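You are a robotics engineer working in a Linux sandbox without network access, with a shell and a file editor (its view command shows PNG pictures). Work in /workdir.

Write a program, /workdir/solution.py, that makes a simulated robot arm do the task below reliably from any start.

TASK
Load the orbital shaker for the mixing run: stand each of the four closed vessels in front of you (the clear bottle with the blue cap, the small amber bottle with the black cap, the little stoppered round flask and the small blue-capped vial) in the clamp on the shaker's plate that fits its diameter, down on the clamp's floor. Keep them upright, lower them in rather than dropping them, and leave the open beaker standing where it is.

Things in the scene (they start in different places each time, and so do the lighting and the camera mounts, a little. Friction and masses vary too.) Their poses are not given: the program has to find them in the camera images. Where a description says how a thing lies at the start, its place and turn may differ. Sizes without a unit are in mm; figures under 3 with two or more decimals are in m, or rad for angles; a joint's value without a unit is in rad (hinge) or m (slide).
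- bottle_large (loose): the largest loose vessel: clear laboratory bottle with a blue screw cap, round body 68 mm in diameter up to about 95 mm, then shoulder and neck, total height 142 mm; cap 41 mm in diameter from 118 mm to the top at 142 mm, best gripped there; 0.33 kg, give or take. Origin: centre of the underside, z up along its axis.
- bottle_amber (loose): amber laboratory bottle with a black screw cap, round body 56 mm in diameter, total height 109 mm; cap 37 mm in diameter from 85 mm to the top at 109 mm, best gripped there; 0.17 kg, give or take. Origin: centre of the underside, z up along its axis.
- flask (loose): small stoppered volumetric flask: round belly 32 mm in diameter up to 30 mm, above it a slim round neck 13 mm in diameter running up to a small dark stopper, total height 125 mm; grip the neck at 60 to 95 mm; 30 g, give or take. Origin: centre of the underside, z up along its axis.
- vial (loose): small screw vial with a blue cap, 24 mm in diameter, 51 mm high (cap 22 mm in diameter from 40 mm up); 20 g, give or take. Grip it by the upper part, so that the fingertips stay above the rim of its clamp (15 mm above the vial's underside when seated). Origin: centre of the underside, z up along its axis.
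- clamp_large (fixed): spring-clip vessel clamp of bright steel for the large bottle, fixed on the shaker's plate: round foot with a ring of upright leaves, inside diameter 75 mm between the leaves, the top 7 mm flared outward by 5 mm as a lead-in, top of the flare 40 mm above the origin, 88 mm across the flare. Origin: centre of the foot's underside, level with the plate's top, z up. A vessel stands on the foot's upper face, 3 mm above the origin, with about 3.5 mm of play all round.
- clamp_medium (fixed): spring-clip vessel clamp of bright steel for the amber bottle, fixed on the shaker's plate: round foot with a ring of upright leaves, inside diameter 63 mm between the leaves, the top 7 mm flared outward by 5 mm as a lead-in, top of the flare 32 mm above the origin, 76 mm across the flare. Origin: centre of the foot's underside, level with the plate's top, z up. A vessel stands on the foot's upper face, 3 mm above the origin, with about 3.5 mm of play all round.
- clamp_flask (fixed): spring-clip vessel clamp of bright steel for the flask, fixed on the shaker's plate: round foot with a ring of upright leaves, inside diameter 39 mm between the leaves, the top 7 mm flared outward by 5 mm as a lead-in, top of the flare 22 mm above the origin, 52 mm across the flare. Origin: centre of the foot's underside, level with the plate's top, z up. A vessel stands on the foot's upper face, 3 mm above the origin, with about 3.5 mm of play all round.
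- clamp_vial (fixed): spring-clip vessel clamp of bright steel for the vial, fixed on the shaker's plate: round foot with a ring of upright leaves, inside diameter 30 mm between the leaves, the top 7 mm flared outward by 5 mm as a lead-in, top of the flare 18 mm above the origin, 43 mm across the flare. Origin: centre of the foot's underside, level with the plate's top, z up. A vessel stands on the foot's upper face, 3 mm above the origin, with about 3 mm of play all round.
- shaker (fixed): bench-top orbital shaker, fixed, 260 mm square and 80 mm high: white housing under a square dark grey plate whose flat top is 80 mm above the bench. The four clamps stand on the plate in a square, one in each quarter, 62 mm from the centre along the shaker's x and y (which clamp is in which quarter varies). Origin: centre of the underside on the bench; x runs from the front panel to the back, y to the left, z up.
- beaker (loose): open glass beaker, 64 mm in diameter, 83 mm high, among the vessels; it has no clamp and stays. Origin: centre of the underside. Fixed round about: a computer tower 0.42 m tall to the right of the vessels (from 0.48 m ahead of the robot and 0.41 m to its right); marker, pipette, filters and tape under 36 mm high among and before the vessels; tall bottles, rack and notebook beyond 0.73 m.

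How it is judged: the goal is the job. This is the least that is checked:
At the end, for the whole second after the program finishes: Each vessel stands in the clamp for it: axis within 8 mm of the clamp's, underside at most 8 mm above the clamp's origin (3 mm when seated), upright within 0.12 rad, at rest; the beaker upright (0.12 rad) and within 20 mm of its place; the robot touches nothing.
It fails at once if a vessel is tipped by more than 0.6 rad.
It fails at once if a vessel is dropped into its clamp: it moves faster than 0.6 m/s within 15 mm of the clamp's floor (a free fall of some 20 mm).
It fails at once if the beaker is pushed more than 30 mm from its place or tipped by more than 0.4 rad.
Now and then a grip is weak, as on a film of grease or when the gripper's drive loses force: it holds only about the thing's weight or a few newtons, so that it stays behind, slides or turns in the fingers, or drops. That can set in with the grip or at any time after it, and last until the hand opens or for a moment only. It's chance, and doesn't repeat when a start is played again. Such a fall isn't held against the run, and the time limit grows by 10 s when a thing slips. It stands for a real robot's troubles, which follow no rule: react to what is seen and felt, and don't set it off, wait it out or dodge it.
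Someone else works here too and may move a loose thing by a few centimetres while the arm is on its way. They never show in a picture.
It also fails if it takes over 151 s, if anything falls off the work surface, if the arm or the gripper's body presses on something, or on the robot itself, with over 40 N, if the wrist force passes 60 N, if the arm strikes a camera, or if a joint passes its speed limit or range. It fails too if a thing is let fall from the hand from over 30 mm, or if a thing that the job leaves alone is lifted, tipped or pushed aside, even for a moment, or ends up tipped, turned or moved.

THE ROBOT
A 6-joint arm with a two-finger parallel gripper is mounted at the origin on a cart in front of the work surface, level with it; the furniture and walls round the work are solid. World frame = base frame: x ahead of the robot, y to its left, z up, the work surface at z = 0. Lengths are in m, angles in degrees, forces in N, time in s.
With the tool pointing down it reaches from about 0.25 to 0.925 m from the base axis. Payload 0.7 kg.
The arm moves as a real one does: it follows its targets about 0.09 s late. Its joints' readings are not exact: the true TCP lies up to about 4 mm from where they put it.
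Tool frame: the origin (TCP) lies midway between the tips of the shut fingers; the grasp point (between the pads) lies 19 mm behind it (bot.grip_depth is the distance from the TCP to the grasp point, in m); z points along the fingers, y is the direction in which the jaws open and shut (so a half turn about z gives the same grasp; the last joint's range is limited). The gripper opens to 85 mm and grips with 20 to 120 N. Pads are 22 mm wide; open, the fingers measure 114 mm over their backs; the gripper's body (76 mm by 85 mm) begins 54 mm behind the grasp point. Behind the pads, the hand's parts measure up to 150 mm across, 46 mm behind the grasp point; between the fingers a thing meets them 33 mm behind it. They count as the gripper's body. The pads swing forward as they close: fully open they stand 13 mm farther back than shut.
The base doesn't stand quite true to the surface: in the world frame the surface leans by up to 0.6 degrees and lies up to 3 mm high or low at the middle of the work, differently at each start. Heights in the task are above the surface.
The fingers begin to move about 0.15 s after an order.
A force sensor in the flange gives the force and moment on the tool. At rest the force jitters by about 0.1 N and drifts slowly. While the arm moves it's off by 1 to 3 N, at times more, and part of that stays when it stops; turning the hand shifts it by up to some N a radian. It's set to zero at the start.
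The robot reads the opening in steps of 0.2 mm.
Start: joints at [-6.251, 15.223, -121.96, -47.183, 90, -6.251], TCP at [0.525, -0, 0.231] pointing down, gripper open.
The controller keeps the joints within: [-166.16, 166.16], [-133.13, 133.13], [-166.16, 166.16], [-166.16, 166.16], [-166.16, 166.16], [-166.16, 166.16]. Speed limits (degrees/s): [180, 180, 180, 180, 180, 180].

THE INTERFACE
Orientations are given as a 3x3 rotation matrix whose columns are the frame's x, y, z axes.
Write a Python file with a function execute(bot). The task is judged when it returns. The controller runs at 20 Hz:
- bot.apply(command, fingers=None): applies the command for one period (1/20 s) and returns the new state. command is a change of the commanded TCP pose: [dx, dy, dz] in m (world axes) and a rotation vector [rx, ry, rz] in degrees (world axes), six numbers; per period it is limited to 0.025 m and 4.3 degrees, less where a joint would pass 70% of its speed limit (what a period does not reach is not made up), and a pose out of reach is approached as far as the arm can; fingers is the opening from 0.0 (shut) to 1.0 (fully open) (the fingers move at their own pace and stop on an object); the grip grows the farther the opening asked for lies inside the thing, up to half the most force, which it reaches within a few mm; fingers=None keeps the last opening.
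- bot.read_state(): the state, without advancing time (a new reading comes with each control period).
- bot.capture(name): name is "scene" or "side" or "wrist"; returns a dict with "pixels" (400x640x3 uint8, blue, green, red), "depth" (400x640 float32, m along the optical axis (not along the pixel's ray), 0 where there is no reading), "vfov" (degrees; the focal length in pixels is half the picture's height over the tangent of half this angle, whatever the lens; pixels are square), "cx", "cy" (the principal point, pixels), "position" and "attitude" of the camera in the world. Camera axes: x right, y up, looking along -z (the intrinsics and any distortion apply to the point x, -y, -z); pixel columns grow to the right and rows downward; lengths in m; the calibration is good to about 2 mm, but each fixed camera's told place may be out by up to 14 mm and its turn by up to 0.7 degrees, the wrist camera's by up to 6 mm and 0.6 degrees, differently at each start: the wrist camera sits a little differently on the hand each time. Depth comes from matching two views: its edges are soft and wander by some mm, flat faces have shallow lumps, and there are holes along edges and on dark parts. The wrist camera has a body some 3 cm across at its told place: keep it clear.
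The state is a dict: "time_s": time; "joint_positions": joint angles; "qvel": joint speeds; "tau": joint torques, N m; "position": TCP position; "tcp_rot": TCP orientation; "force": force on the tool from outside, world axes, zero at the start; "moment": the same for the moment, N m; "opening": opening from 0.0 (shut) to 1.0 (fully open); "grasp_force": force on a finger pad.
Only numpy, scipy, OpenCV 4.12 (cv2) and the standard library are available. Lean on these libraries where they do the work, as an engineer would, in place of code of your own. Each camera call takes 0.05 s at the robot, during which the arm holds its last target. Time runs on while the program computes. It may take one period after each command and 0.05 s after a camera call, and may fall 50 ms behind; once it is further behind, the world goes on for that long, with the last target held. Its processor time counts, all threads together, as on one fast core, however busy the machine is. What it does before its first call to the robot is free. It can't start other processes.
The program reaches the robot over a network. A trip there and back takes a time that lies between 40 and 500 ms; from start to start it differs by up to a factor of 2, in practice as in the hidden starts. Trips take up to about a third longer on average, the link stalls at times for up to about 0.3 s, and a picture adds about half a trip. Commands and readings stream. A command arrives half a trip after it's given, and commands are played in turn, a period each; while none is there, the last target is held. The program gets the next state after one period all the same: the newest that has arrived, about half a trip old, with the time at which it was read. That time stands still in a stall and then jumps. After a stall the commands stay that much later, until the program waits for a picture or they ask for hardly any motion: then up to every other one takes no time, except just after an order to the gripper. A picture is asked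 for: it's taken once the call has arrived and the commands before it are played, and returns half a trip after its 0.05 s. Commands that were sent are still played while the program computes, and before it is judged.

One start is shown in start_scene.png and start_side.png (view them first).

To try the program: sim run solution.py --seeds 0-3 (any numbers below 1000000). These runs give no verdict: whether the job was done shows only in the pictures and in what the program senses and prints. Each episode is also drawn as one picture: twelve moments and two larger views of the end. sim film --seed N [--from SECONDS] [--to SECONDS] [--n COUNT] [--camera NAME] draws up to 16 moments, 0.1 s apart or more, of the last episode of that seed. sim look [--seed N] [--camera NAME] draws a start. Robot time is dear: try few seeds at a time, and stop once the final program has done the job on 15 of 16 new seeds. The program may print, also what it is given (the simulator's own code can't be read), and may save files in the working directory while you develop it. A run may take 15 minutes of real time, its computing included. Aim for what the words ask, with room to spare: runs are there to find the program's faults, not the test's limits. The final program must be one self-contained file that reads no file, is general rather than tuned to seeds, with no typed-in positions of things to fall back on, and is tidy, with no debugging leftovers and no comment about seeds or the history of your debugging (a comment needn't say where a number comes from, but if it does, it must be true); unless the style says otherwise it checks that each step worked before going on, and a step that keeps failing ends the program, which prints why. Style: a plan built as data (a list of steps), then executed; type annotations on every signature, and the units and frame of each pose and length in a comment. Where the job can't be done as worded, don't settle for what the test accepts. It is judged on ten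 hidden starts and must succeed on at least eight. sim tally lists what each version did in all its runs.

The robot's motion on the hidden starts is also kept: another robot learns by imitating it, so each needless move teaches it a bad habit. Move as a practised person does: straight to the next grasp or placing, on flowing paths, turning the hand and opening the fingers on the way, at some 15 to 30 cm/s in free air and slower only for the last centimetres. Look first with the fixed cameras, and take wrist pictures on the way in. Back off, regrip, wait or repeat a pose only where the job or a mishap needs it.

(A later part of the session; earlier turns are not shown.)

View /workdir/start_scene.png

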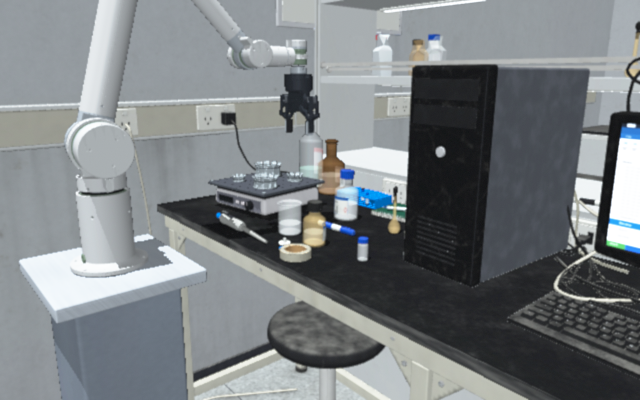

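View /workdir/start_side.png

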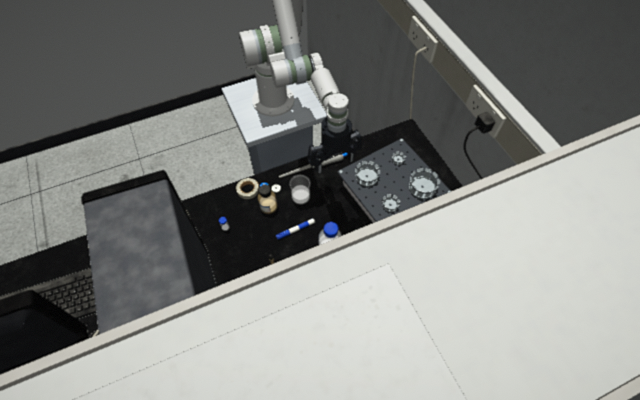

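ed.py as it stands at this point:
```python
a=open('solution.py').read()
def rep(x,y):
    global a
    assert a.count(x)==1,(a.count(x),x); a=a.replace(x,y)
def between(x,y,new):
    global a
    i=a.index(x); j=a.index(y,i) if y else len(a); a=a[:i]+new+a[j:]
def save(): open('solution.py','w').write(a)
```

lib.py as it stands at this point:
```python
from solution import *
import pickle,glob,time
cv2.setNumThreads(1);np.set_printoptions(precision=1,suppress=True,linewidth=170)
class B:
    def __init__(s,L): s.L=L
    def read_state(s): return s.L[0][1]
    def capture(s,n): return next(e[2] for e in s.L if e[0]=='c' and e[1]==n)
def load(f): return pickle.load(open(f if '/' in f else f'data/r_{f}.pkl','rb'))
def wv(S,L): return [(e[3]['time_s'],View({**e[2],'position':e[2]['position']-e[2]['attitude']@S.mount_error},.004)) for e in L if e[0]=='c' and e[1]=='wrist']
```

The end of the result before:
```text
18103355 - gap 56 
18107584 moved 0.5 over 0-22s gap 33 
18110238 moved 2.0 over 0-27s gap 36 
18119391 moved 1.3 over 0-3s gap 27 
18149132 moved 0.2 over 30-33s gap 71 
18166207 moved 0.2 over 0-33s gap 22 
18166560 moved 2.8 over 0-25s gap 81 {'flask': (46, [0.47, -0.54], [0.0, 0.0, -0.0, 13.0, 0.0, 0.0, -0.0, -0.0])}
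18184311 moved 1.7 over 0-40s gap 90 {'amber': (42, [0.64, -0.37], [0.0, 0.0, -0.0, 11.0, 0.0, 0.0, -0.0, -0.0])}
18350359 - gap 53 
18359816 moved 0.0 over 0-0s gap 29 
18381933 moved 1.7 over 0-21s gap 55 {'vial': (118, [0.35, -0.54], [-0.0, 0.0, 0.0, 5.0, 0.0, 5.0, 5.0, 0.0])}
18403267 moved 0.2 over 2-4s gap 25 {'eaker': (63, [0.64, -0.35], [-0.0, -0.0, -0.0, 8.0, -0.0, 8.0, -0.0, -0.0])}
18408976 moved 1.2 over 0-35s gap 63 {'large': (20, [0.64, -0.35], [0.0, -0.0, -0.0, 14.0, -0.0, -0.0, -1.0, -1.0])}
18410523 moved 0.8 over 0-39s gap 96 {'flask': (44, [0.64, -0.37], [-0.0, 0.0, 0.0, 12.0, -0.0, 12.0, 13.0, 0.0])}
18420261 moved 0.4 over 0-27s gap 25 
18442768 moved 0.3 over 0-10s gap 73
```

```bash
cd /workdir; cp solution.py dbg.py; sed -i '/#DBG/d' solution.py; awk 'length>120{print FILENAME": "FNR}' solution.py; wc -l solution.py; python3 - <<'E'
import ast
t=ast.parse(open('/workdir/solution.py').read())
for n in ast.walk(t):
    if isinstance(n,ast.FunctionDef) and (n.returns is None or any(a.annotation is None and a.arg!='self' for a in n.args.args)): print('unannotated',n.name)
E
sed -n '120,170p;/^class Scene/,/^def tower_gap/p' solution.py
```

```bash
cd /workdir; sed -n '/^class Loader/,$p' solution.py
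```

```text
1180 solution.py
VESSELS = {
    "bottle_large": Handling(0.041, 0.115, clamp_shape(75, 40)),
    "bottle_amber": Handling(0.037, 0.082, clamp_shape(63, 32)),
    "flask": Handling(0.013, 0.076, clamp_shape(39, 22)),
    "vial": Handling(0.024, 0.024, clamp_shape(30, 18)),
}

PLATE_SIDE = 0.260    # m
PLATE_HEIGHT = 0.080  # m above the bench
CLAMP_FLOOR = 0.003   # m above the plate
QUARTERS = 0.062 * np.array([[1, 1, 0], [-1, 1, 0], [-1, -1, 0], [1, -1, 0]])  # m, shaker frame
CLUTTER_HEIGHT = 0.036                  # m above the bench: marker, pipette, filters, tape
TOWER = np.array([0.485, -0.40, 0.42])  # m, world: corner of the keep-out box round the tower
BENCH_AREA = np.array([[0.30, -0.54], [0.74, 0.48]])  # m, world xy: corners of the area searched

WRIST_NOISE = 0.004   # m, how far a wrist camera point may lie from its surface
FIXED_NOISE = 0.011   # m, the same for the fixed cameras
LIKE_ENOUGH = 0.45    # least likeness that counts as seeing a thing
VERY_LIKE = 0.7       # likeness beyond doubt

PERIOD = 0.05         # s
FREE_SPEED = 0.28     # m/s in free air
REACH_SPEED = 0.10    # m/s down round a vessel
INSERT_SPEED = 0.05   # m/s down into a clamp
TOUCH_SPEED = 0.012   # m/s while feeling for a floor
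YAW_SPEED = 1.2       # rad/s
YAW_RANGE = 2.55      # rad to either side of the TCP's bearing, within the last joint's range
PITCHES = (0.0, -0.15, 0.15, -0.3, 0.3)  # rad: the hand leans where it has no room upright
PITCH_SPEED = 0.7     # rad/s
ACCELERATION = 0.7    # m/s^2
NEAREST_REACH = 0.32  # m from the base axis, inside which no path swings
BEND = 0.06           # m, height over which a path bends from rising to crossing
SIDE_BERTH = 0.050    # m, kept beside obstacles in passing
TOWER_BERTH = 0.015   # m, kept beside the tower, which cannot have been moved
TOP_BERTH = 0.025     # m, kept above obstacles in passing
AMPLE_ROOM = 0.025    # m beside the hand, beyond which it is not turned for more
HOVER = 0.025         # m, fingertips above a vessel for the wrist picture
LOWEST_HOVER = 0.095  # m above the bench, which keeps the fingertips above the beaker
LOOKOUT_HEIGHT = 0.25  # m, world: TCP height from which the wrist camera searches the bench

FULL_OPENING = 0.085  # m
PAD_CONTACT = 0.014   # m behind the TCP: the middle of where the pads bear on a vessel
JAW_PLAY = 0.030      # m, opening beyond a vessel's width when passing round it
SQUEEZE = 0.012       # m, opening ordered inside a vessel's width to grip it
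FINGER_TIME = 1.5     # s, longest wait for the fingers
FIRM_GRIP = 35.0      # N on a pad
TOUCH_FORCE = 4.0     # N, upward push that means "it stands"
BUMP_FORCE = 7.0      # N, upward push that means "something is in the way"
MOST_TILT = 0.06      # rad, beyond which a held vessel is turned upright before it is put down
MOST_MISHAPS = 5      # with one vessel, before giving up

class Scene:
    """What is known about where things are, kept up to date from the pictures."""

    def __init__(self, bot: Any) -> None:
        """Survey the bench with all three cameras, the hand open and at rest."""
        self.bot = bot
        state = bot.read_state()
        wrist = View(bot.capture("wrist"), WRIST_NOISE)
        error = state["tcp_rot"] @ wrist_mount_error(wrist, state)
        self.mount_error = error @ wrist.attitude                               # m, camera frame
        wrist.correct(-error)
        self.tcp_offset = (state["position"] - wrist.position) @ wrist.attitude  # m, camera frame
        self.bench = find_bench(wrist)
        self.side_shift = np.zeros(3)  # m, world: brings the side camera in line with the wrist's
        side, scene = self.fixed_views()
        self.shaker = Shaker(side, self.bench)
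        from_side = self.shaker.pose[:3]
        self.shaker.locate(wrist, 0.04)
        for noise in (side.noise, wrist.noise):
            self.shaker.refine(wrist.cloud(2), noise)
        self.side_shift = (self.shaker.pose[:3] - from_side) * [1, 1, 0]
        side.correct(self.side_shift)
        self.places: dict[str, Array] = {}  # centre of each thing's underside, m, world
        self.hideouts: dict[str, Array] = {}  # where each thing not yet found may stand, m, world
        self.loaded: set[str] = set()
        self.search([wrist, side, scene])
        self.clutter = self.find_clutter(side)

    def fixed_views(self) -> list[View]:
        """Fresh pictures from the side and scene cameras."""
        views = [View(self.bot.capture(name), FIXED_NOISE) for name in ("side", "scene")]
        for view in views:
            level(view, self.bench)
        views[0].correct(self.side_shift)
        return views

    def wrist_view(self) -> tuple[View, Array]:
        """A fresh wrist picture, and the TCP (m, world) at the moment it was taken."""
        capture = self.bot.capture("wrist")
        position = capture["position"] - capture["attitude"] @ self.mount_error
        view = View({**capture, "position": position}, WRIST_NOISE)
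        return view, view.position + view.attitude @ self.tcp_offset

    def vacant(self, name: str, places: Array) -> Array:
        """Which of the places (m, world) on the bench have room for the thing."""
        radius = THINGS[name].shape.radius
        free = (self.shaker.outside(places) > radius - 0.01) & (tower_gap(places) > radius)
        for other, place in self.places.items():
            if other != name:
                free &= flat_norm(places - place) > radius + THINGS[other].shape.radius + 0.005
        return free

    def search(self, views: list[View]) -> None:
        """Look all over the bench for each thing whose place is unknown; best view first."""
        missing = [name for name in THINGS if name not in self.places]
        if not missing:
            return
        step = 0.004  # m
        grid = bench_grid(self.bench, BENCH_AREA, step)
        points = in_bench_area(np.vstack([view.cloud(2) for view in views]))
        raised = points[np.abs(points[:, 2] - self.bench.z(points) - 0.085) < 0.062]
        bare = np.ones(grid.shape[:2], bool)
        bare[tuple(((raised[:, :2] - BENCH_AREA[0]) / step).astype(int).T)] = False
        to_raised = ndimage.distance_transform_edt(bare) * step  # m
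        for name in missing:
            thing = THINGS[name]
            free = self.vacant(name, grid) & (to_raised < thing.shape.radius + step)
            maps = np.zeros((len(views), *free.shape))
            for scores, view in zip(maps, views):
                scores[free] = likeness(view, thing, grid[free])
            spread = [ndimage.maximum_filter(np.where(free, m, -1), 2 * int(1.7 * v.noise / step) + 1)
                      for m, v in zip(maps, views)]
            total = np.where(free, np.sum(spread, axis=0), -1)
            peak = np.unravel_index(total.argmax(), total.shape)
            near = flat_norm(grid - grid[peak]) < 0.025
            clear = [m[near] for m in maps if m[near].max() > LIKE_ENOUGH]
            if total[peak] > LIKE_ENOUGH and clear:
                self.places[name] = grid[near][clear[0].argmax()]
        for name in missing:
            spots = self.hideouts.pop(name, grid[::6, ::6].reshape(-1, 3))
            if name not in self.places:
                unseen = np.all([likeness(view, THINGS[name], spots) > -0.25 for view in views], axis=0)
                self.hideouts[name] = spots[unseen & self.vacant(name, spots)]

    def hidden_top(self, points: Array, reach: float) -> Array:
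        """The greatest height (m, world) of what may stand unseen within reach (m) of points (m, world)."""
        top = np.zeros(len(points))
        for name, spots in self.hideouts.items():
            near = np.any(flat_norm(points[:, None, :2] - spots[:, :2]) < reach + THINGS[name].shape.radius, axis=1)
            top = np.maximum(top, near * THINGS[name].shape.height)
        return top + self.bench.z(points)

    def track(self, view: View, name: str, enough: float = LIKE_ENOUGH) -> bool:
        """Find a thing again within some centimetres of its last place; say if it was seen."""
        place = self.places[name]
        for reach, least in ((0.016, VERY_LIKE), (0.072, enough)):  # m, likeness
            grid = bench_grid(self.bench, place[:2] + np.array([[-reach], [reach]]), 0.004)
            grid = grid[self.vacant(name, grid)]
            scores = likeness(view, THINGS[name], grid)
            if scores.max(initial=0) > least:
                self.places[name] = grid[scores.argmax()]
                return True
        return False

    def measure(self, view: View, name: str) -> bool:
        """Update a vessel's exact place, and its neighbours', from a wrist view; say if it was seen."""
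        place, seen = self.places[name], False
        for other in THINGS:
            if other == name:
                seen = self.track(view, name)
            elif other in self.places.keys() - self.loaded and flat_norm(self.places[other] - place) < 0.16:
                self.track(view, other, VERY_LIKE)
        if seen:
            self.places[name] = fit_thing(view.cloud(2), THINGS[name].shape, self.places[name],
                                          self.bench.lean(), 10).base
        else:
            del self.places[name]
        self.search([view])
        return seen

    def in_clamp(self, view: View, name: str) -> float:
        """The likeness, in this view, of the vessel standing on its clamp's floor."""
        shifts = np.mgrid[-3:4, -3:4, 0:1].reshape(3, -1).T * view.noise / 2
        return likeness(view, THINGS[name], self.shaker.seat(name) + shifts).max()

    def seated(self, view: View, name: str) -> bool:
        """Whether a wrist view shows the vessel upright and right down on its clamp's floor."""
        if self.in_clamp(view, name) < LIKE_ENOUGH:
            return False
        seat, points = self.shaker.seat(name), view.cloud(2)
        fit = fit_thing(points[points[:, 2] > seat[2] + VESSELS[name].clamp.height],
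                        THINGS[name].shape, seat, self.bench.lean(), 0.5)
        return flat_norm(fit.base - seat) < 0.006 and fit.base[2] - seat[2] < 0.0025 and fit.tilt < 0.1

    def mark_loaded(self, name: str) -> None:
        """Note that the vessel stands in its clamp."""
        self.places[name] = self.shaker.seat(name)
        self.loaded.add(name)

    def find_clutter(self, view: View) -> Array:
        """Low things on the bench as columns (x, y, radius, top), m, world."""
        cell = 0.012  # m
        points = in_bench_area(view.cloud())
        height = points[:, 2] - self.bench.z(points)
        points = points[(height > 0.017) & (height < CLUTTER_HEIGHT)]
        keep = (self.shaker.outside(points) > 0.02) & (tower_gap(points) > 0.02)
        for name, place in self.places.items():
            keep &= flat_norm(points - place) > THINGS[name].shape.radius + 0.025
        spots = np.unique(np.round(points[keep, :2] / cell), axis=0) * cell
        return np.column_stack([spots, np.full(len(spots), cell / 2), self.bench.z(spots) + CLUTTER_HEIGHT])

    def room(self, parts: Array, xy: Array, yaw: Array, ignore: Optional[str]) -> tuple[Array, Array]:
        """Set hand_parts against all obstacles, for each TCP xy (m, world) and yaw (rad).

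        Gives, by pose, part and obstacle, the sideways gap (m) and the TCP height (m, world)
        above which the part passes over the obstacle. The first obstacle is the tower.
        """
        columns = np.vstack([self.clutter]
                            + [[*place[:2], radius, place[2] + top] for name, place in self.places.items()
                               if name != ignore for radius, top in THINGS[name].bulk])
        spots = xy[:, None] + parts[..., :2] @ Rotation.from_rotvec(-yaw[:, None] * UP).as_matrix()[:, :2, :2]
        gaps = np.dstack([tower_gap(spots), self.shaker.outside(spots),
                          flat_norm(spots[:, :, None] - columns[:, :2]) - columns[:, 2]]
                         + [flat_norm(spots - self.shaker.seat(name)[:2]) - handling.rim
                            for name, handling in VESSELS.items()])
        plate = self.shaker.pose[2]
        tops = np.concatenate([[TOWER[2], plate], columns[:, 3],
                               [plate + handling.clamp.height for handling in VESSELS.values()]])
        return gaps - parts[..., 2, None], np.broadcast_to(tops - parts[..., 3, None], gaps.shape)

    def stance(self, name: str, base: Array, hand: Array, pitches: tuple[float, ...] = PITCHES) -> Stance:
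        """How to hold the open hand round a vessel that stands at base (m, world).

        It seeks enough room with little turning from the hand's present pose (as Arm.pose).
        """
        bearing = np.arctan2(base[1], base[0])
        turns = np.radians(np.arange(-360, 361, 5))
        on_the_spot = flat_norm(hand[:3] - base) < 0.07
        if on_the_spot:  # a wide sweep could hit something
            turns = turns[np.abs(turns) < 0.8]
        turns = turns[np.abs(hand[3] + turns - bearing) < YAW_RANGE]
        yaws = hand[3] + turns
        best = None
        for pitch in pitches:
            tcps = base + np.array([grip_offset(name, yaw, pitch) for yaw in yaws])
            gaps, heights = self.room(hand_parts(VESSELS[name].width + JAW_PLAY, pitch), tcps[:, :2], yaws, name)
            room = np.where(heights > tcps[0, 2] - 0.004, gaps, 1).min(axis=(1, 2))
            worth = (np.minimum(room, AMPLE_ROOM) + 3 * np.minimum(room, AMPLE_ROOM / 3)  # the first mm count most
                     - (0.02 if on_the_spot else 0.005) * (np.abs(turns) + abs(pitch - hand[4]))
                     - 0.002 * (yaws - bearing) ** 2 - 0.08 * abs(pitch))
            i = worth.argmax()
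            if not best or worth[i] > best[0]:
                best = (worth[i], Stance(tcps[i], yaws[i], pitch, room[i]))
            if best[1].room > AMPLE_ROOM:
                break
        return best[1]


# --------------------------------------------------------------------------- moving

def tower_gap(points: Array) -> Array:
```

```text
class Loader:
    """The actions that the plan is made of. Each raises Mishap if it did not work."""

    def __init__(self, bot: Any) -> None:
        self.scene = Scene(bot)
        self.arm = Arm(bot)
        self.held: Optional[str] = None
        self.hang = np.zeros(3)  # from the TCP to the held vessel's underside, m, world axes
        self.axis = UP           # of the held vessel, world

    def straddles(self, name: str) -> bool:
        """Whether the fingers are down on either side of the standing vessel."""
        if name not in self.scene.places:
            return False
        offset = self.arm.position - self.scene.places[name]  # m, world axes
        return flat_norm(offset) < 0.01 and offset[2] < THINGS[name].shape.height - 0.005

    def travel(self, goal: Array, yaw: float, pitch: float, opening: float, stop: Test = never) -> bool:
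        """Go clear of everything to a TCP position (m, world); say if stop let it get there.

        The hand takes on the yaw and pitch (rad) and the opening (m) on the way.
        """
        arm, before = self.arm, self.arm.yaw
        parts = np.array([hand_parts(max(arm.gap, arm.opening, opening), p) for p in (arm.pitch, pitch)])
        if self.held:
            load = [0, 0, THINGS[self.held].bulk[0][0] + flat_norm(self.hang), self.hang[2]]
            parts = np.append(parts, [[load], [load]], axis=1)
        path, share = route(self.scene, parts, self.held, arm.pose, np.append(goal, [yaw, pitch]))
        reached = arm.follow(np.column_stack([path, np.where(share > 0.25, opening, arm.opening)]),
                             np.full(len(path), FREE_SPEED), stop)
        turn = turn_matrix(0, 0, arm.yaw - before)
        self.hang, self.axis = turn @ self.hang, turn @ self.axis
        return reached

    def look_at_load(self, name: str, above: float) -> tuple[View, Fit]:
        """Measure how the vessel hangs in the fingers, from what shows above a height (m, world)."""
        arm = self.arm
        view, tcp = self.scene.wrist_view()
        points = view.cloud(2)
        fingers = (np.abs((points - tcp) @ arm.jaw) > arm.gap / 2 - MM) & (points[:, 2] > tcp[2] - 0.003)
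        fit = fit_held(points[~fingers & (points[:, 2] > above)], THINGS[name].shape,
                       tcp, self.hang, self.axis, arm.jaw)
        if fit.support < 60:
            raise Mishap("it is not to be seen in the fingers")
        self.hang, self.axis = fit.base - tcp, fit.axis
        return view, fit

    def lower(self, floor: Array, aligned: float) -> bool:
        """Lower the held vessel onto a spot (m, world), in line with it for the last `aligned` (m).

        Says if it was felt to touch down at the right height.
        """
        arm, goal, gap = self.arm, floor - self.hang, self.arm.gap
        beyond = goal - 0.005 * UP  # m, world
        touched = arm.pushed(goal[2] + 0.003)

        def slid() -> bool:
            return not arm.firm() or abs(arm.gap - gap) > 0.001

        free = arm.glide(beyond, INSERT_SPEED, lambda: touched() or slid(), aligned=aligned + 0.005, creep=0.007)
        if not (free or touched()):  # having slid, it may meet the floor early
            free = arm.glide(beyond, INSERT_SPEED / 2, lambda: touched() or arm.empty(), aligned=aligned + 0.005)
        arm.ease_off()
        return not free and arm.firm() and abs(arm.state["position"][2] - goal[2]) < 0.003

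    def let_go(self, name: str) -> None:
        """Open the fingers clear of the vessel."""
        arm, width = self.arm, VESSELS[name].width
        if not arm.wait(lambda: arm.gap > width + 0.008, FINGER_TIME, width + JAW_PLAY):
            raise Mishap("the fingers do not open")
        self.held = None

    def find(self, name: str) -> None:
        """If the vessel's place is unknown, look again: fixed cameras first, then from above."""
        scene = self.scene
        if name not in scene.places:
            scene.search([scene.wrist_view()[0], *scene.fixed_views()])
        y = TOWER[1] + 0.19  # m, world: from here the wrist camera sees from the tower to the shaker
        for x in (BENCH_AREA[1, 0] - 0.12, BENCH_AREA[0, 0] + 0.10):  # m, world: far and near half
            if name not in scene.places:
                self.travel(np.array([x, y, LOOKOUT_HEIGHT]), 0.0, 0.0, VESSELS[name].width + JAW_PLAY)
                scene.search([scene.wrist_view()[0]])
        if name not in scene.places:
            raise Impasse(f"{name} is not standing anywhere on the bench")

    def approach(self, name: str) -> None:
        """Come in above the vessel and measure where it stands."""
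        arm, scene, place = self.arm, self.scene, self.scene.places[name]
        regrip = self.straddles(name)
        if not regrip:
            stance = scene.stance(name, place, arm.pose)
            top = max(place[2] + THINGS[name].shape.height, scene.hidden_top(place[None], SIDE_BERTH)[0])  # m, world
            self.travel(np.append(stance.tcp[:2], max(top + HOVER, place[2] + LOWEST_HOVER)),
                        stance.yaw, stance.pitch, VESSELS[name].width + JAW_PLAY)
        if not scene.measure(scene.wrist_view()[0], name):
            raise Mishap("it is no longer where it was")
        if regrip and not self.straddles(name):
            raise Mishap("it stands askew between the fingers")

    def reach(self, name: str) -> None:
        """Lower the open fingers round the vessel, and see that it is still there."""
        arm, scene, thing, place = self.arm, self.scene, THINGS[name], self.scene.places[name]
        stance = scene.stance(name, place, arm.pose)
        if stance.room < 0:  # back away from the tower, to where the hand can turn freely
            self.travel(np.append(place[:2] + [-0.05, 0.08], LOOKOUT_HEIGHT), arm.yaw, arm.pitch, arm.opening)
            raise Mishap("there is no room for the hand round it")
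        if not arm.glide(stance.tcp, REACH_SPEED, arm.pushed(), (stance.yaw - arm.yaw, stance.pitch - arm.pitch),
                         aligned=thing.shape.height - VESSELS[name].tcp_height):
            arm.ease_off()
            raise Mishap("the fingers met something on the way down")
        view, _ = scene.wrist_view()
        if likeness(view, thing, place[None])[0] < VERY_LIKE:
            if not scene.measure(view, name):
                raise Mishap("it is no longer where it was")
            shift = scene.places[name] - place
            if flat_norm(shift) > min(0.4 * JAW_PLAY, max(stance.room, 0.003)):
                raise Mishap("it was moved away from the fingers")
            if flat_norm(shift) > 0.003:
                arm.glide(stance.tcp + shift, REACH_SPEED)

    def grasp(self, name: str) -> None:
        """Close the fingers firmly on the vessel."""
        arm, handling = self.arm, VESSELS[name]
        arm.wait(lambda: arm.gap < handling.width + 0.002, FINGER_TIME, handling.width - SQUEEZE)
        due = arm.state["time_s"] + 0.15  # s: the grip has built up by then
        if not arm.firm():
            arm.wait(lambda: arm.firm() or arm.state["time_s"] > due, FINGER_TIME)
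        if not arm.firm():
            raise Mishap("the fingers closed on nothing" if arm.empty() else "the grip is weak")
        if abs(arm.gap - handling.width) > 0.006:
            raise Mishap("it does not sit right between the fingers")
        lean = turn_matrix(*self.scene.bench.lean(), 0)
        self.held, self.hang, self.axis = name, lean @ -grip_offset(name, arm.yaw, arm.pitch), lean @ UP

    def carry(self, name: str) -> None:
        """Take the vessel to just above its clamp; put it back if the grip fades early on."""
        arm, scene = self.arm, self.scene
        seat, origin = scene.shaker.seat(name), scene.places[name]
        yaw = scene.stance(name, seat, arm.pose, (arm.pitch,)).yaw
        hover = seat + (VESSELS[name].clamp.height + 0.015) * UP - turn_matrix(0, 0, yaw - arm.yaw) @ self.hang

        def failing() -> bool:
            early = flat_norm(arm.position - origin) < min(0.10, flat_norm(arm.position - seat))
            return arm.empty() or (early and not arm.firm())

        if self.travel(hover, yaw, arm.pitch, arm.opening, failing):
            return
        if not arm.wait(arm.empty, PERIOD):
            self.look_at_load(name, origin[2] + 0.008)
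            if arm.wait(arm.firm, PERIOD) and -self.hang[2] < VESSELS[name].tcp_height + 0.012:
                raise Mishap("the grip faded for a moment")
            down = origin - self.hang  # m, world: the TCP with the vessel standing where it stood
            over = np.append(down[:2], np.clip(arm.position[2], down[2] + 0.002, down[2] + 0.025))
            if flat_norm(over - arm.position) > 0.004 or arm.position[2] - over[2] > 0.01:
                self.travel(over, arm.yaw, arm.pitch, arm.opening, arm.empty)
            if not arm.empty():
                self.lower(origin, 0.0)
                self.let_go(name)
                raise Mishap("the grip faded, so it was put back")
        raise Mishap("it slipped out of the fingers")

    def align(self, name: str) -> None:
        """Measure the held vessel and its clamp in one picture, and turn the vessel upright."""
        arm, scene = self.arm, self.scene
        seat = scene.shaker.seat(name)
        view, fit = self.look_at_load(name, seat[2] + VESSELS[name].clamp.height)
        points = view.cloud(2)
        points = points[(scene.shaker.outside(points) < 0) & (points[:, 2] < seat[2] + 0.045)]
        for other, base in [(name, fit.base)] + [(n, scene.places[n]) for n in scene.loaded]:
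            points = points[THINGS[other].shape.distance(points - base) > 0.003]
        agreement = scene.shaker.refine(points, view.noise)
        if agreement < 0.7:
            scene.shaker.locate(view, 0.12)
            scene.shaker.misfit[:] = 0
            scene.shaker.refine(points, FIXED_NOISE)
            raise Mishap("close up, the clamps are not where they seemed")
        if fit.tilt > MOST_TILT:
            pitch = -lean_of(fit.axis) @ arm.jaw[:2]
            turn = turn_matrix(*(pitch * arm.jaw))
            self.hang, self.axis = turn @ self.hang, turn @ self.axis
            arm.glide(seat + (VESSELS[name].clamp.height + 0.012) * UP - self.hang, REACH_SPEED, turn=(0, pitch))
        if flat_norm(scene.shaker.seat(name) - seat) > 0.03:
            raise Mishap("close up, its clamp proves to be another one")

    def seat(self, name: str) -> None:
        """Lower the vessel into its clamp until it is felt, or else seen, to stand on the floor."""
        scene = self.scene
        if not self.lower(scene.shaker.seat(name), VESSELS[name].clamp.height - CLAMP_FLOOR):
            if not scene.seated(scene.wrist_view()[0], name):
                self.arm.glide(self.arm.position + 0.008 * UP, INSERT_SPEED)
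                raise Mishap("it did not go down to the clamp's floor")

    def release(self, name: str) -> None:
        """Let go of the seated vessel."""
        self.let_go(name)
        self.scene.mark_loaded(name)

    def withdraw(self) -> None:
        """Lift the fingertips clear of the vessel that they are round, if any."""
        arm = self.arm
        for name, place in self.scene.places.items():
            clear = place[2] + THINGS[name].shape.height + HOVER  # m, world z
            if flat_norm(place - arm.position) < 0.04 and arm.position[2] < clear:
                arm.glide(np.append(arm.position[:2], clear), FREE_SPEED)

    def inspect(self) -> list[str]:
        """Look at the loaded shaker; return the vessels whose clamps are seen to be empty."""
        scene = self.scene
        views = [scene.wrist_view()[0], *scene.fixed_views()]
        scores = {name: [scene.in_clamp(view, name) for view in views] for name in VESSELS}
        gone = [name for name, s in scores.items() if max(s) < LIKE_ENOUGH and min(s) < -0.3]
        for name in gone:
            scene.loaded.remove(name)
            del scene.places[name]
        return gone

    def recover(self, name: str) -> None:
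        """After a mishap: keep a vessel that is still held; otherwise open up and see where it is."""
        arm, scene = self.arm, self.scene
        if self.held and not arm.wait(arm.empty, PERIOD):
            return
        lost = self.held is not None
        if arm.opening < VESSELS[name].width:
            self.let_go(name)
        if lost:
            view, _ = scene.wrist_view()
            if scene.seated(view, name):
                scene.mark_loaded(name)
            else:
                scene.measure(view, name)


class Step(NamedTuple):
    """One line of the plan."""
    action: Callable[[Loader, str], None]
    vessel: str


PICK = (Loader.find, Loader.approach, Loader.reach, Loader.grasp)
PLACE = (Loader.carry, Loader.align, Loader.seat, Loader.release)


def loading_order(scene: Scene) -> list[str]:
    """Far clamps first, so that little is carried over a loaded vessel."""
    middle = np.mean(list(scene.places.values()) or [np.zeros(3)], axis=0)  # m, world
    return sorted(VESSELS, key=lambda name: -flat_norm(scene.shaker.seat(name) - middle))


def make_plan(loader: Loader, order: list[str]) -> list[Step]:
    """The steps still to be done: the vessel in hand first, crowded and unseen ones last."""
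    scene = loader.scene

    def rank(name: str) -> tuple[bool, bool, bool]:
        unseen = name not in scene.places
        crowded = unseen or scene.stance(name, scene.places[name], loader.arm.pose, (0.0,)).room < 0.012
        return not (name == loader.held or loader.straddles(name)), unseen, crowded

    return [Step(action, name) for name in sorted(order, key=rank) if name not in scene.loaded
            for action in (PLACE if name == loader.held else PICK + PLACE)]


def load_shaker(bot: Any) -> None:
    """Carry out the plan, making it anew after each mishap. Raises Impasse if a step keeps failing."""
    loader = Loader(bot)
    order = loading_order(loader.scene)
    mishaps = dict.fromkeys(order, 0)

    def note(name: str, why: str) -> None:
        mishaps[name] += 1
        if mishaps[name] > MOST_MISHAPS:
            raise Impasse(f"{name} keeps failing: {why}")
        print(f"{loader.arm.state['time_s']:.1f} s, {name}: {why}")

    while plan := make_plan(loader, order):
        for step in plan:
            try:
                step.action(loader, step.vessel)
            except Mishap as mishap:
                note(step.vessel, f"{step.action.__name__}: {mishap}")
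                loader.recover(step.vessel)
                order.sort(key=lambda name: name != step.vessel)
                break
        if len(loader.scene.loaded) == len(VESSELS):
            loader.withdraw()
            for name in loader.inspect():
                note(name, "it is not in its clamp")


def execute(bot: Any) -> None:
    """Load the shaker, and say how it went."""
    cv2.setNumThreads(1)
    try:
        load_shaker(bot)
    except (Mishap, Impasse) as trouble:
        print(f"Stopped: {trouble}")
    else:
        print("All four vessels stand in their clamps.")
```

```bash
cd /workdir; python3 - <<'E'
from ed import *
rep('''        raised = points[np.abs(points[:, 2] - self.bench.z(points) - 0.085) < 0.062]
''','''        height = points[:, 2] - self.bench.z(points)  # m above the bench
        raised = points[(height > 0.023) & (height < 0.147)]
''')
rep('''        self.mount_error = error @ wrist.attitude                               # m''','''        self.mount_error = error @ wrist.attitude  # m''')
rep('''VESSELS = {
''','''VESSELS = {  # grip width (m), TCP height (m, own frame), clamp (mm)
''')
rep('''        seat, origin = scene.shaker.seat(name), scene.places[name]
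''','''        seat, origin = scene.shaker.seat(name), scene.places[name]  # m, world
''')
rep('''        hover = seat + (VES''','''        # m, world: the TCP with the vessel's underside a little above the clamp's rim
        hover = seat + (VES''')
rep('''floor - self.hang, self.arm.gap
''','''floor - self.hang, self.arm.gap  # goal: TCP, m, world; gap: m
''')
rep('''        seat = scene.shaker.seat(name)
        view, fit''','''        seat = scene.shaker.seat(name)  # m, world
        view, fit''')
rep('''            shift = scene.places[name] - place
''','''            shift = scene.places[name] - place  # m, world axes
''')
save()
from lib import *
for f,n,t in(('18110238','vial',15.47),('17117676','vial',7.75),('16214707','bottle_large',24.2)):
    L=load(f);S=Scene(B(L));W=wv(S,L);i=int(np.argmin([abs(a-t) for a,_ in W]));w=W[i-1][1];P=w.cloud(2);S.shaker.refine(P[flat_norm(P-w.position-w.attitude@S.tcp_offset)>.036],.004)
    print(n,W[i][0],'hovering:',S.seated(w,n),'down:',S.seated(W[i][1],n))
E
sim run solution.py --seeds 100-107 | sed 's/peaks (.*limit)//' | grep -v printed
```

```text
vial 15.4667 hovering: False down: True
vial 7.9667 hovering: False down: True
bottle_large 24.1917 hovering: False down: True
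seed 100: ran (34.3 s, 0.37 s of it while the program computed)
  : {'wrist_N': 21.74, 'joint_speed': 0.37}
    All four vessels stand in their clamps.
seed 101: ran (38.1 s, 0.35 s of it while the program computed)
  : {'wrist_N': 12.14, 'joint_speed': 0.25}
    12.2 s, bottle_large: carry: the grip faded for a moment
    All four vessels stand in their clamps.
seed 102: ran (35.58 s, 0.36 s of it while the program computed)
  : {'wrist_N': 13.96, 'joint_speed': 0.37}; upsets: ['bottle_large was moved 26 mm at 3.6 s']
    All four vessels stand in their clamps.
seed 103: ran (36.6 s, 0.45 s of it while the program computed)
  : {'wrist_N': 11.62, 'joint_speed': 0.29}; upsets: ['bottle_large was moved 18 mm at 2.2 s']
    All four vessels stand in their clamps.
seed 104: ran (34.36 s, 0.34 s of it while the program computed)
  : {'wrist_N': 21.18, 'joint_speed': 0.27}
    All four vessels stand in their clamps.
seed 105: ran (33.25 s, 0.36 s of it while the program computed)
  : {'wrist_N': 11.97, 'joint_speed': 0.35}; upsets: ['bottle_large was moved 29 mm at 1.5 s']
    All four vessels stand in their clamps.
seed 106: ran (33.77 s, 0.38 s of it while the program computed)
  : {'wrist_N': 11.94, 'joint_speed': 0.3}
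    All four vessels stand in their clamps.
seed 107: ran (35.28 s, 0.37 s of it while the program computed)
  : {'wrist_N': 13.19, 'joint_speed': 0.32}
    All four vessels stand in their clamps.
seed 100 drawn, picture: /workdir/pics/film_61_100.png
seed 101 drawn, picture: /workdir/pics/film_61_101.png
seed 102 drawn, picture: /workdir/pics/film_61_102.png
seed 103 drawn, picture: /workdir/pics/film_61_103.png
seed 104 drawn, picture: /workdir/pics/film_61_104.png
seed 105 drawn, picture: /workdir/pics/film_61_105.png
seed 106 drawn, picture: /workdir/pics/film_61_106.png
seed 107 drawn, picture: /workdir/pics/film_61_107.png
8 run
```

```bash
cd /workdir; sim run solution.py --seeds 108-115 | sed 's/peaks (.*limit)//' | grep -v -e printed -e drawn; cat > fin.py <<'E'
import cv2,glob,numpy as np
for k,r in enumerate((range(100,108),range(108,116))):
    T=[]
    for s in r:
        i=cv2.imread(sorted(glob.glob(f'pics/film_*_{s}.png'))[-1]);z=lambda a:cv2.resize(a,(290,250),interpolation=cv2.INTER_CUBIC)
        t=np.hstack([z(i[60:180,80:220]),z(i[510:630,980:1120]),cv2.resize(i[800:1000,760:1080],(400,250),interpolation=cv2.INTER_CUBIC)]);cv2.putText(t,str(s),(3,18),0,.6,(0,255,0));T.append(t)
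    cv2.imwrite(f'pics/fin{k}.png',np.vstack([np.hstack(T[j:j+2]) for j in range(0,8,2)]))
E
python3 fin.py; sim tally | tail -15
```

View /workdir/pics/fin0.png

View /workdir/pics/fin1.png

```text
seed 108: ran (35.01 s, 0.37 s of it while the program computed)
  : {'wrist_N': 9.45, 'joint_speed': 0.35}; upsets: ['bottle_large was moved 27 mm at 1.5 s']
    All four vessels stand in their clamps.
seed 109: ran (38.39 s, 0.34 s of it while the program computed)
  : {'wrist_N': 12.02, 'joint_speed': 0.4}
    15.0 s, vial: carry: the grip faded, so it was put back
    All four vessels stand in their clamps.
seed 110: ran (31.95 s, 0.35 s of it while the program computed)
  : {'wrist_N': 20.06, 'joint_speed': 0.39}
    All four vessels stand in their clamps.
seed 111: ran (35.51 s, 0.35 s of it while the program computed)
  : {'wrist_N': 19.22, 'joint_speed': 0.33}
    All four vessels stand in their clamps.
seed 112: ran (34.83 s, 0.33 s of it while the program computed)
  : {'wrist_N': 12.1, 'joint_speed': 0.34}
    All four vessels stand in their clamps.
seed 113: ran (33.67 s, 0.39 s of it while the program computed)
  : {'wrist_N': 16.22, 'joint_speed': 0.33}
    All four vessels stand in their clamps.
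seed 114: ran (34.79 s, 0.36 s of it while the program computed)
  : {'wrist_N': 11.54, 'joint_speed': 0.21}
    All four vessels stand in their clamps.
seed 115: ran (34.91 s, 0.35 s of it while the program computed)
  : {'wrist_N': 12.72, 'joint_speed': 0.33}
    All four vessels stand in their clamps.
8 run
version 1, probe.py: 6 runs, on seeds 0-5; peak wrist force 0 N, highest fall 0 mm, largest shift of a thing to be left alone 0 mm
version 2, dev.py: 3 runs, on seeds 0-2; peak wrist force 13 N, highest fall 0 mm, largest shift of a thing to be left alone 0 mm
version 3, dev.py: 8 runs, on seeds 2-9; peak wrist force 14 N, highest fall 0 mm, largest shift of a thing to be left alone 0 mm
version 4, dev.py: 10 runs, on seeds 8-17; peak wrist force 37 N, highest fall 0 mm, largest shift of a thing to be left alone 0 mm
version 5, dev.py: 10 runs, on seeds 13-14,18-25; peak wrist force 42 N, highest fall 0 mm, largest shift of a thing to be left alone 0 mm
version 6, dev.py: 8 runs, on seeds 21,23,26-31; peak wrist force 19 N, highest fall 0 mm, largest shift of a thing to be left alone 0 mm
version 7, dev.py: 8 runs, on seeds 32-39; peak wrist force 22 N, highest fall 3 mm, largest shift of a thing to be left alone 0 mm
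version 8, solution.py as it stands: 16 runs, on seeds 100-115; peak wrist force 22 N, highest fall 0 mm, largest shift of a thing to be left alone 0 mm
```

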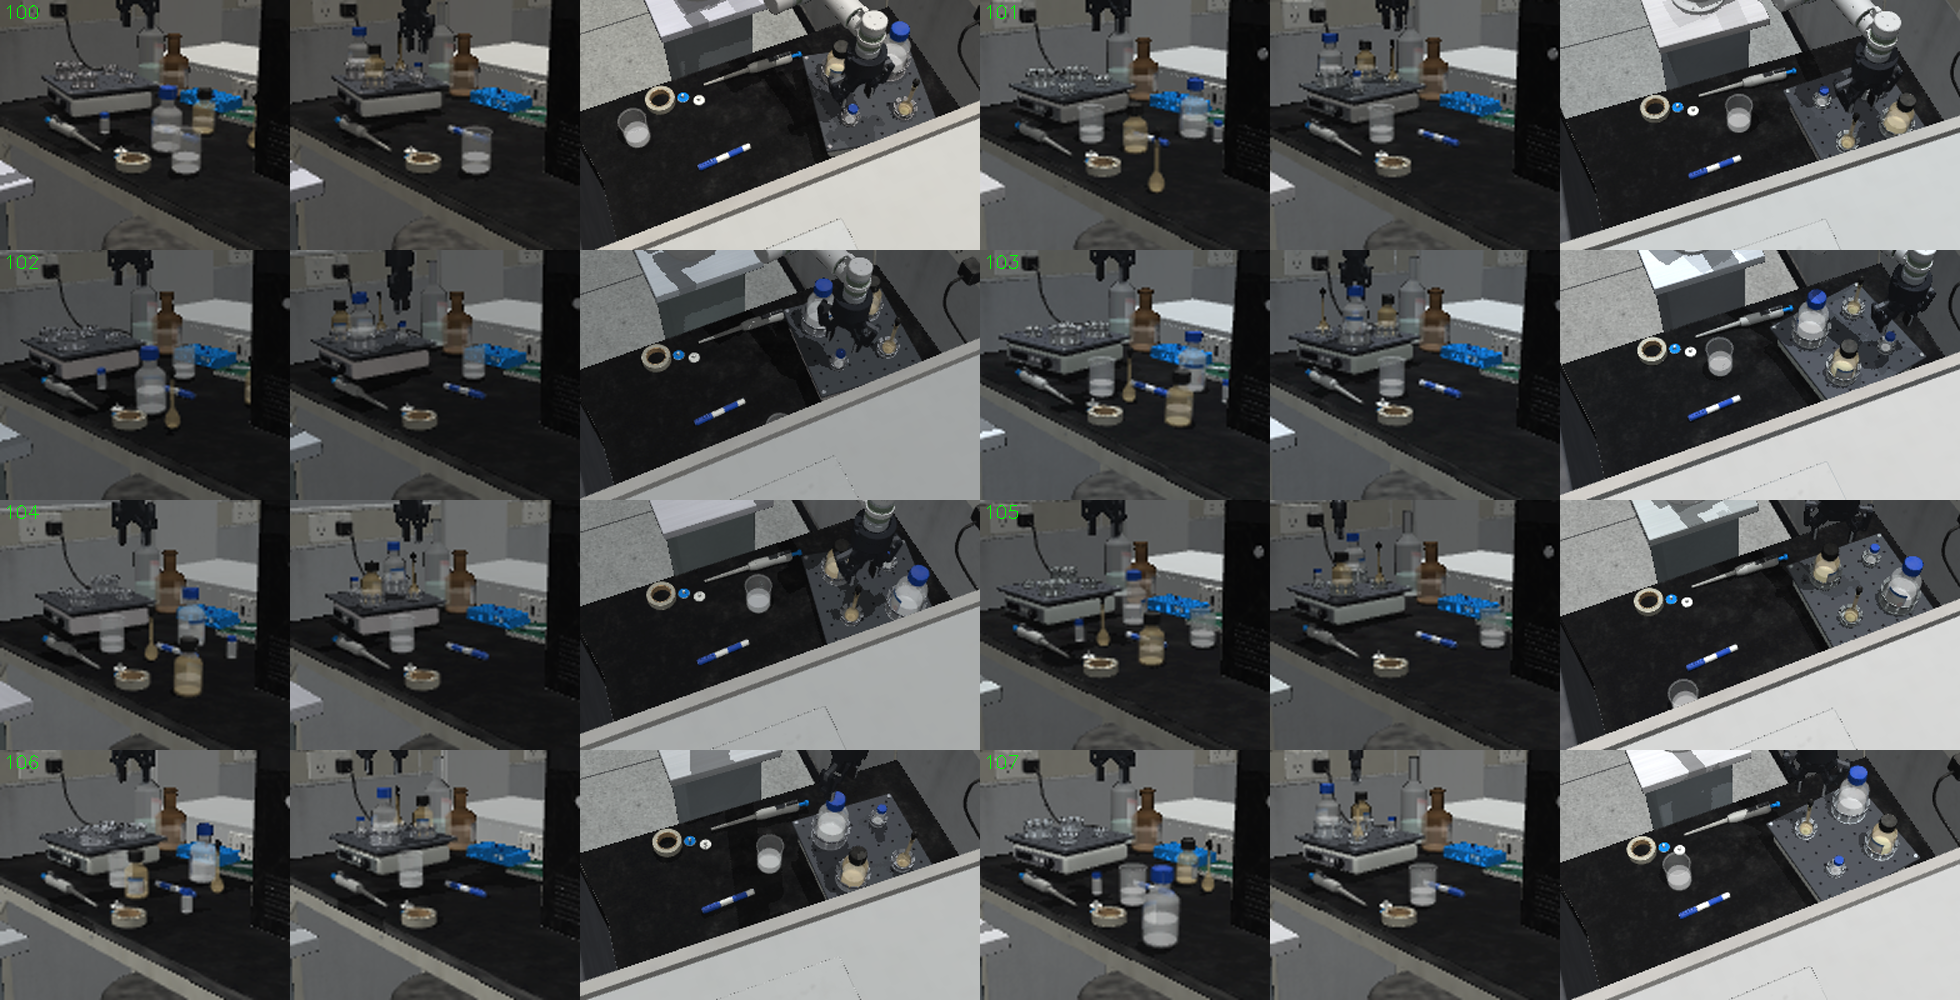

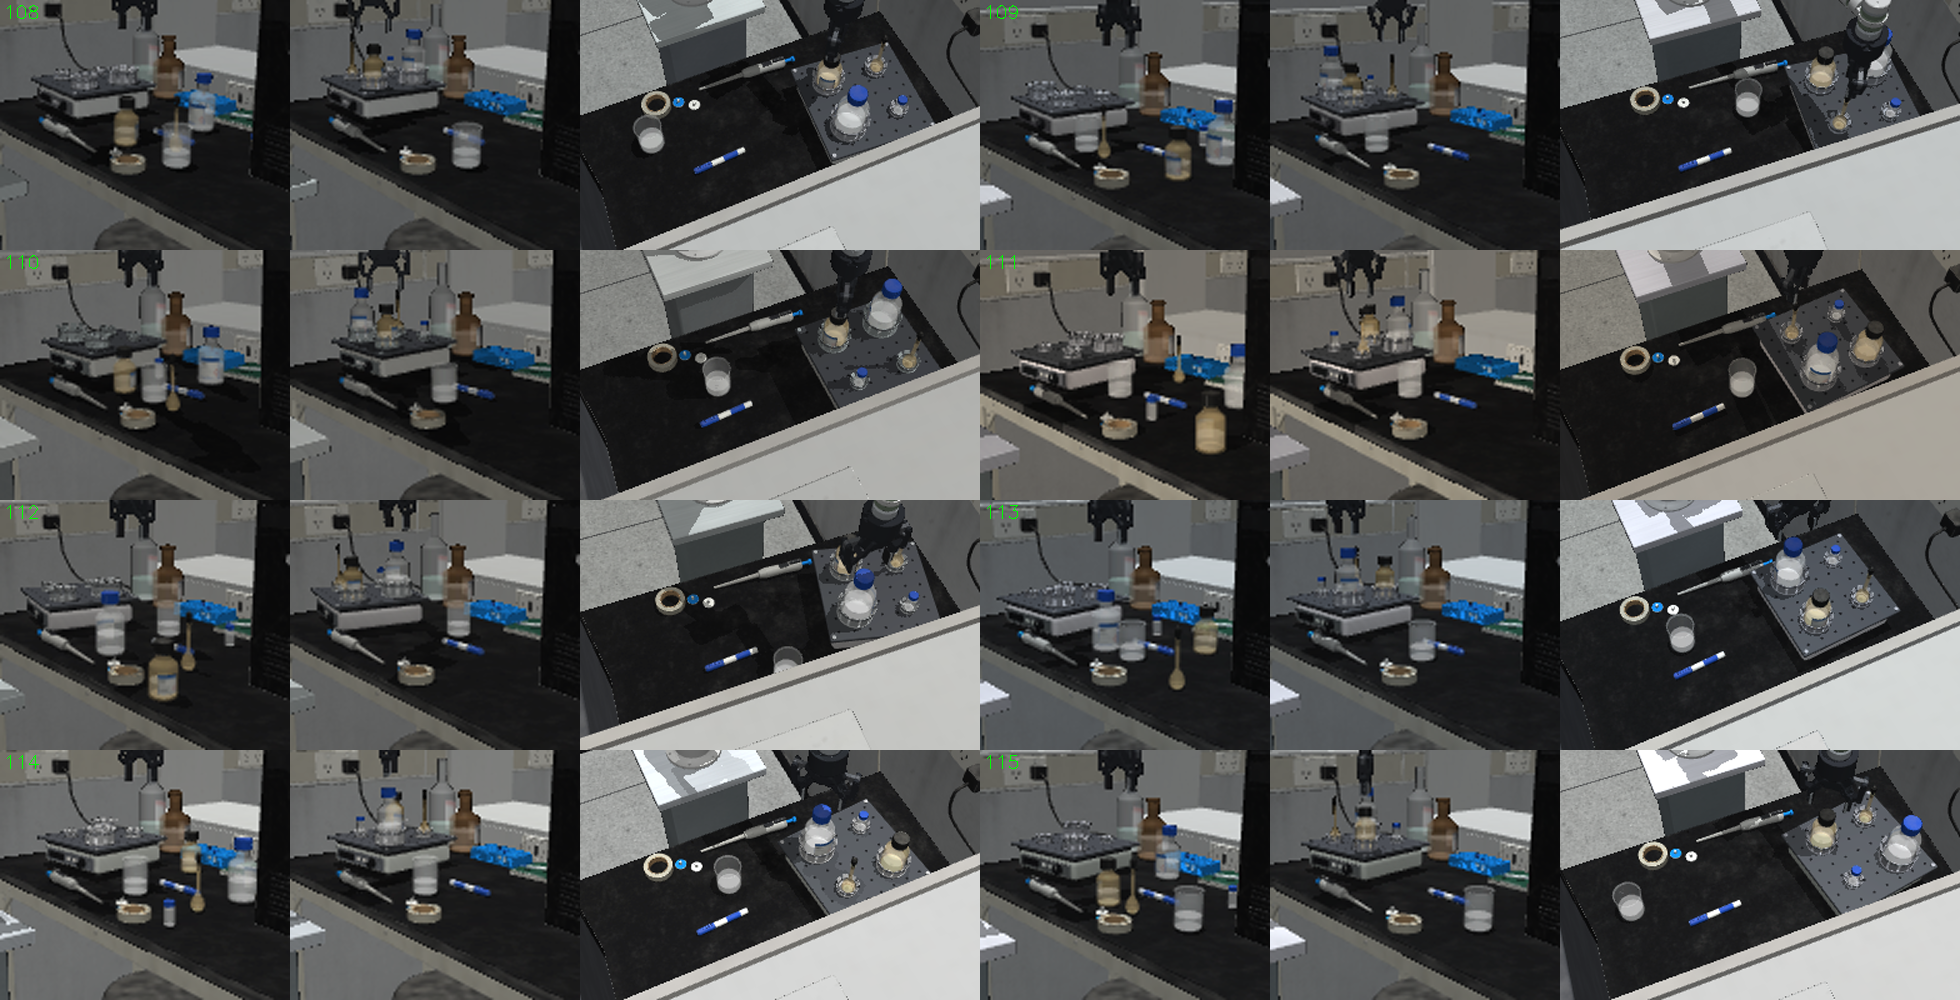

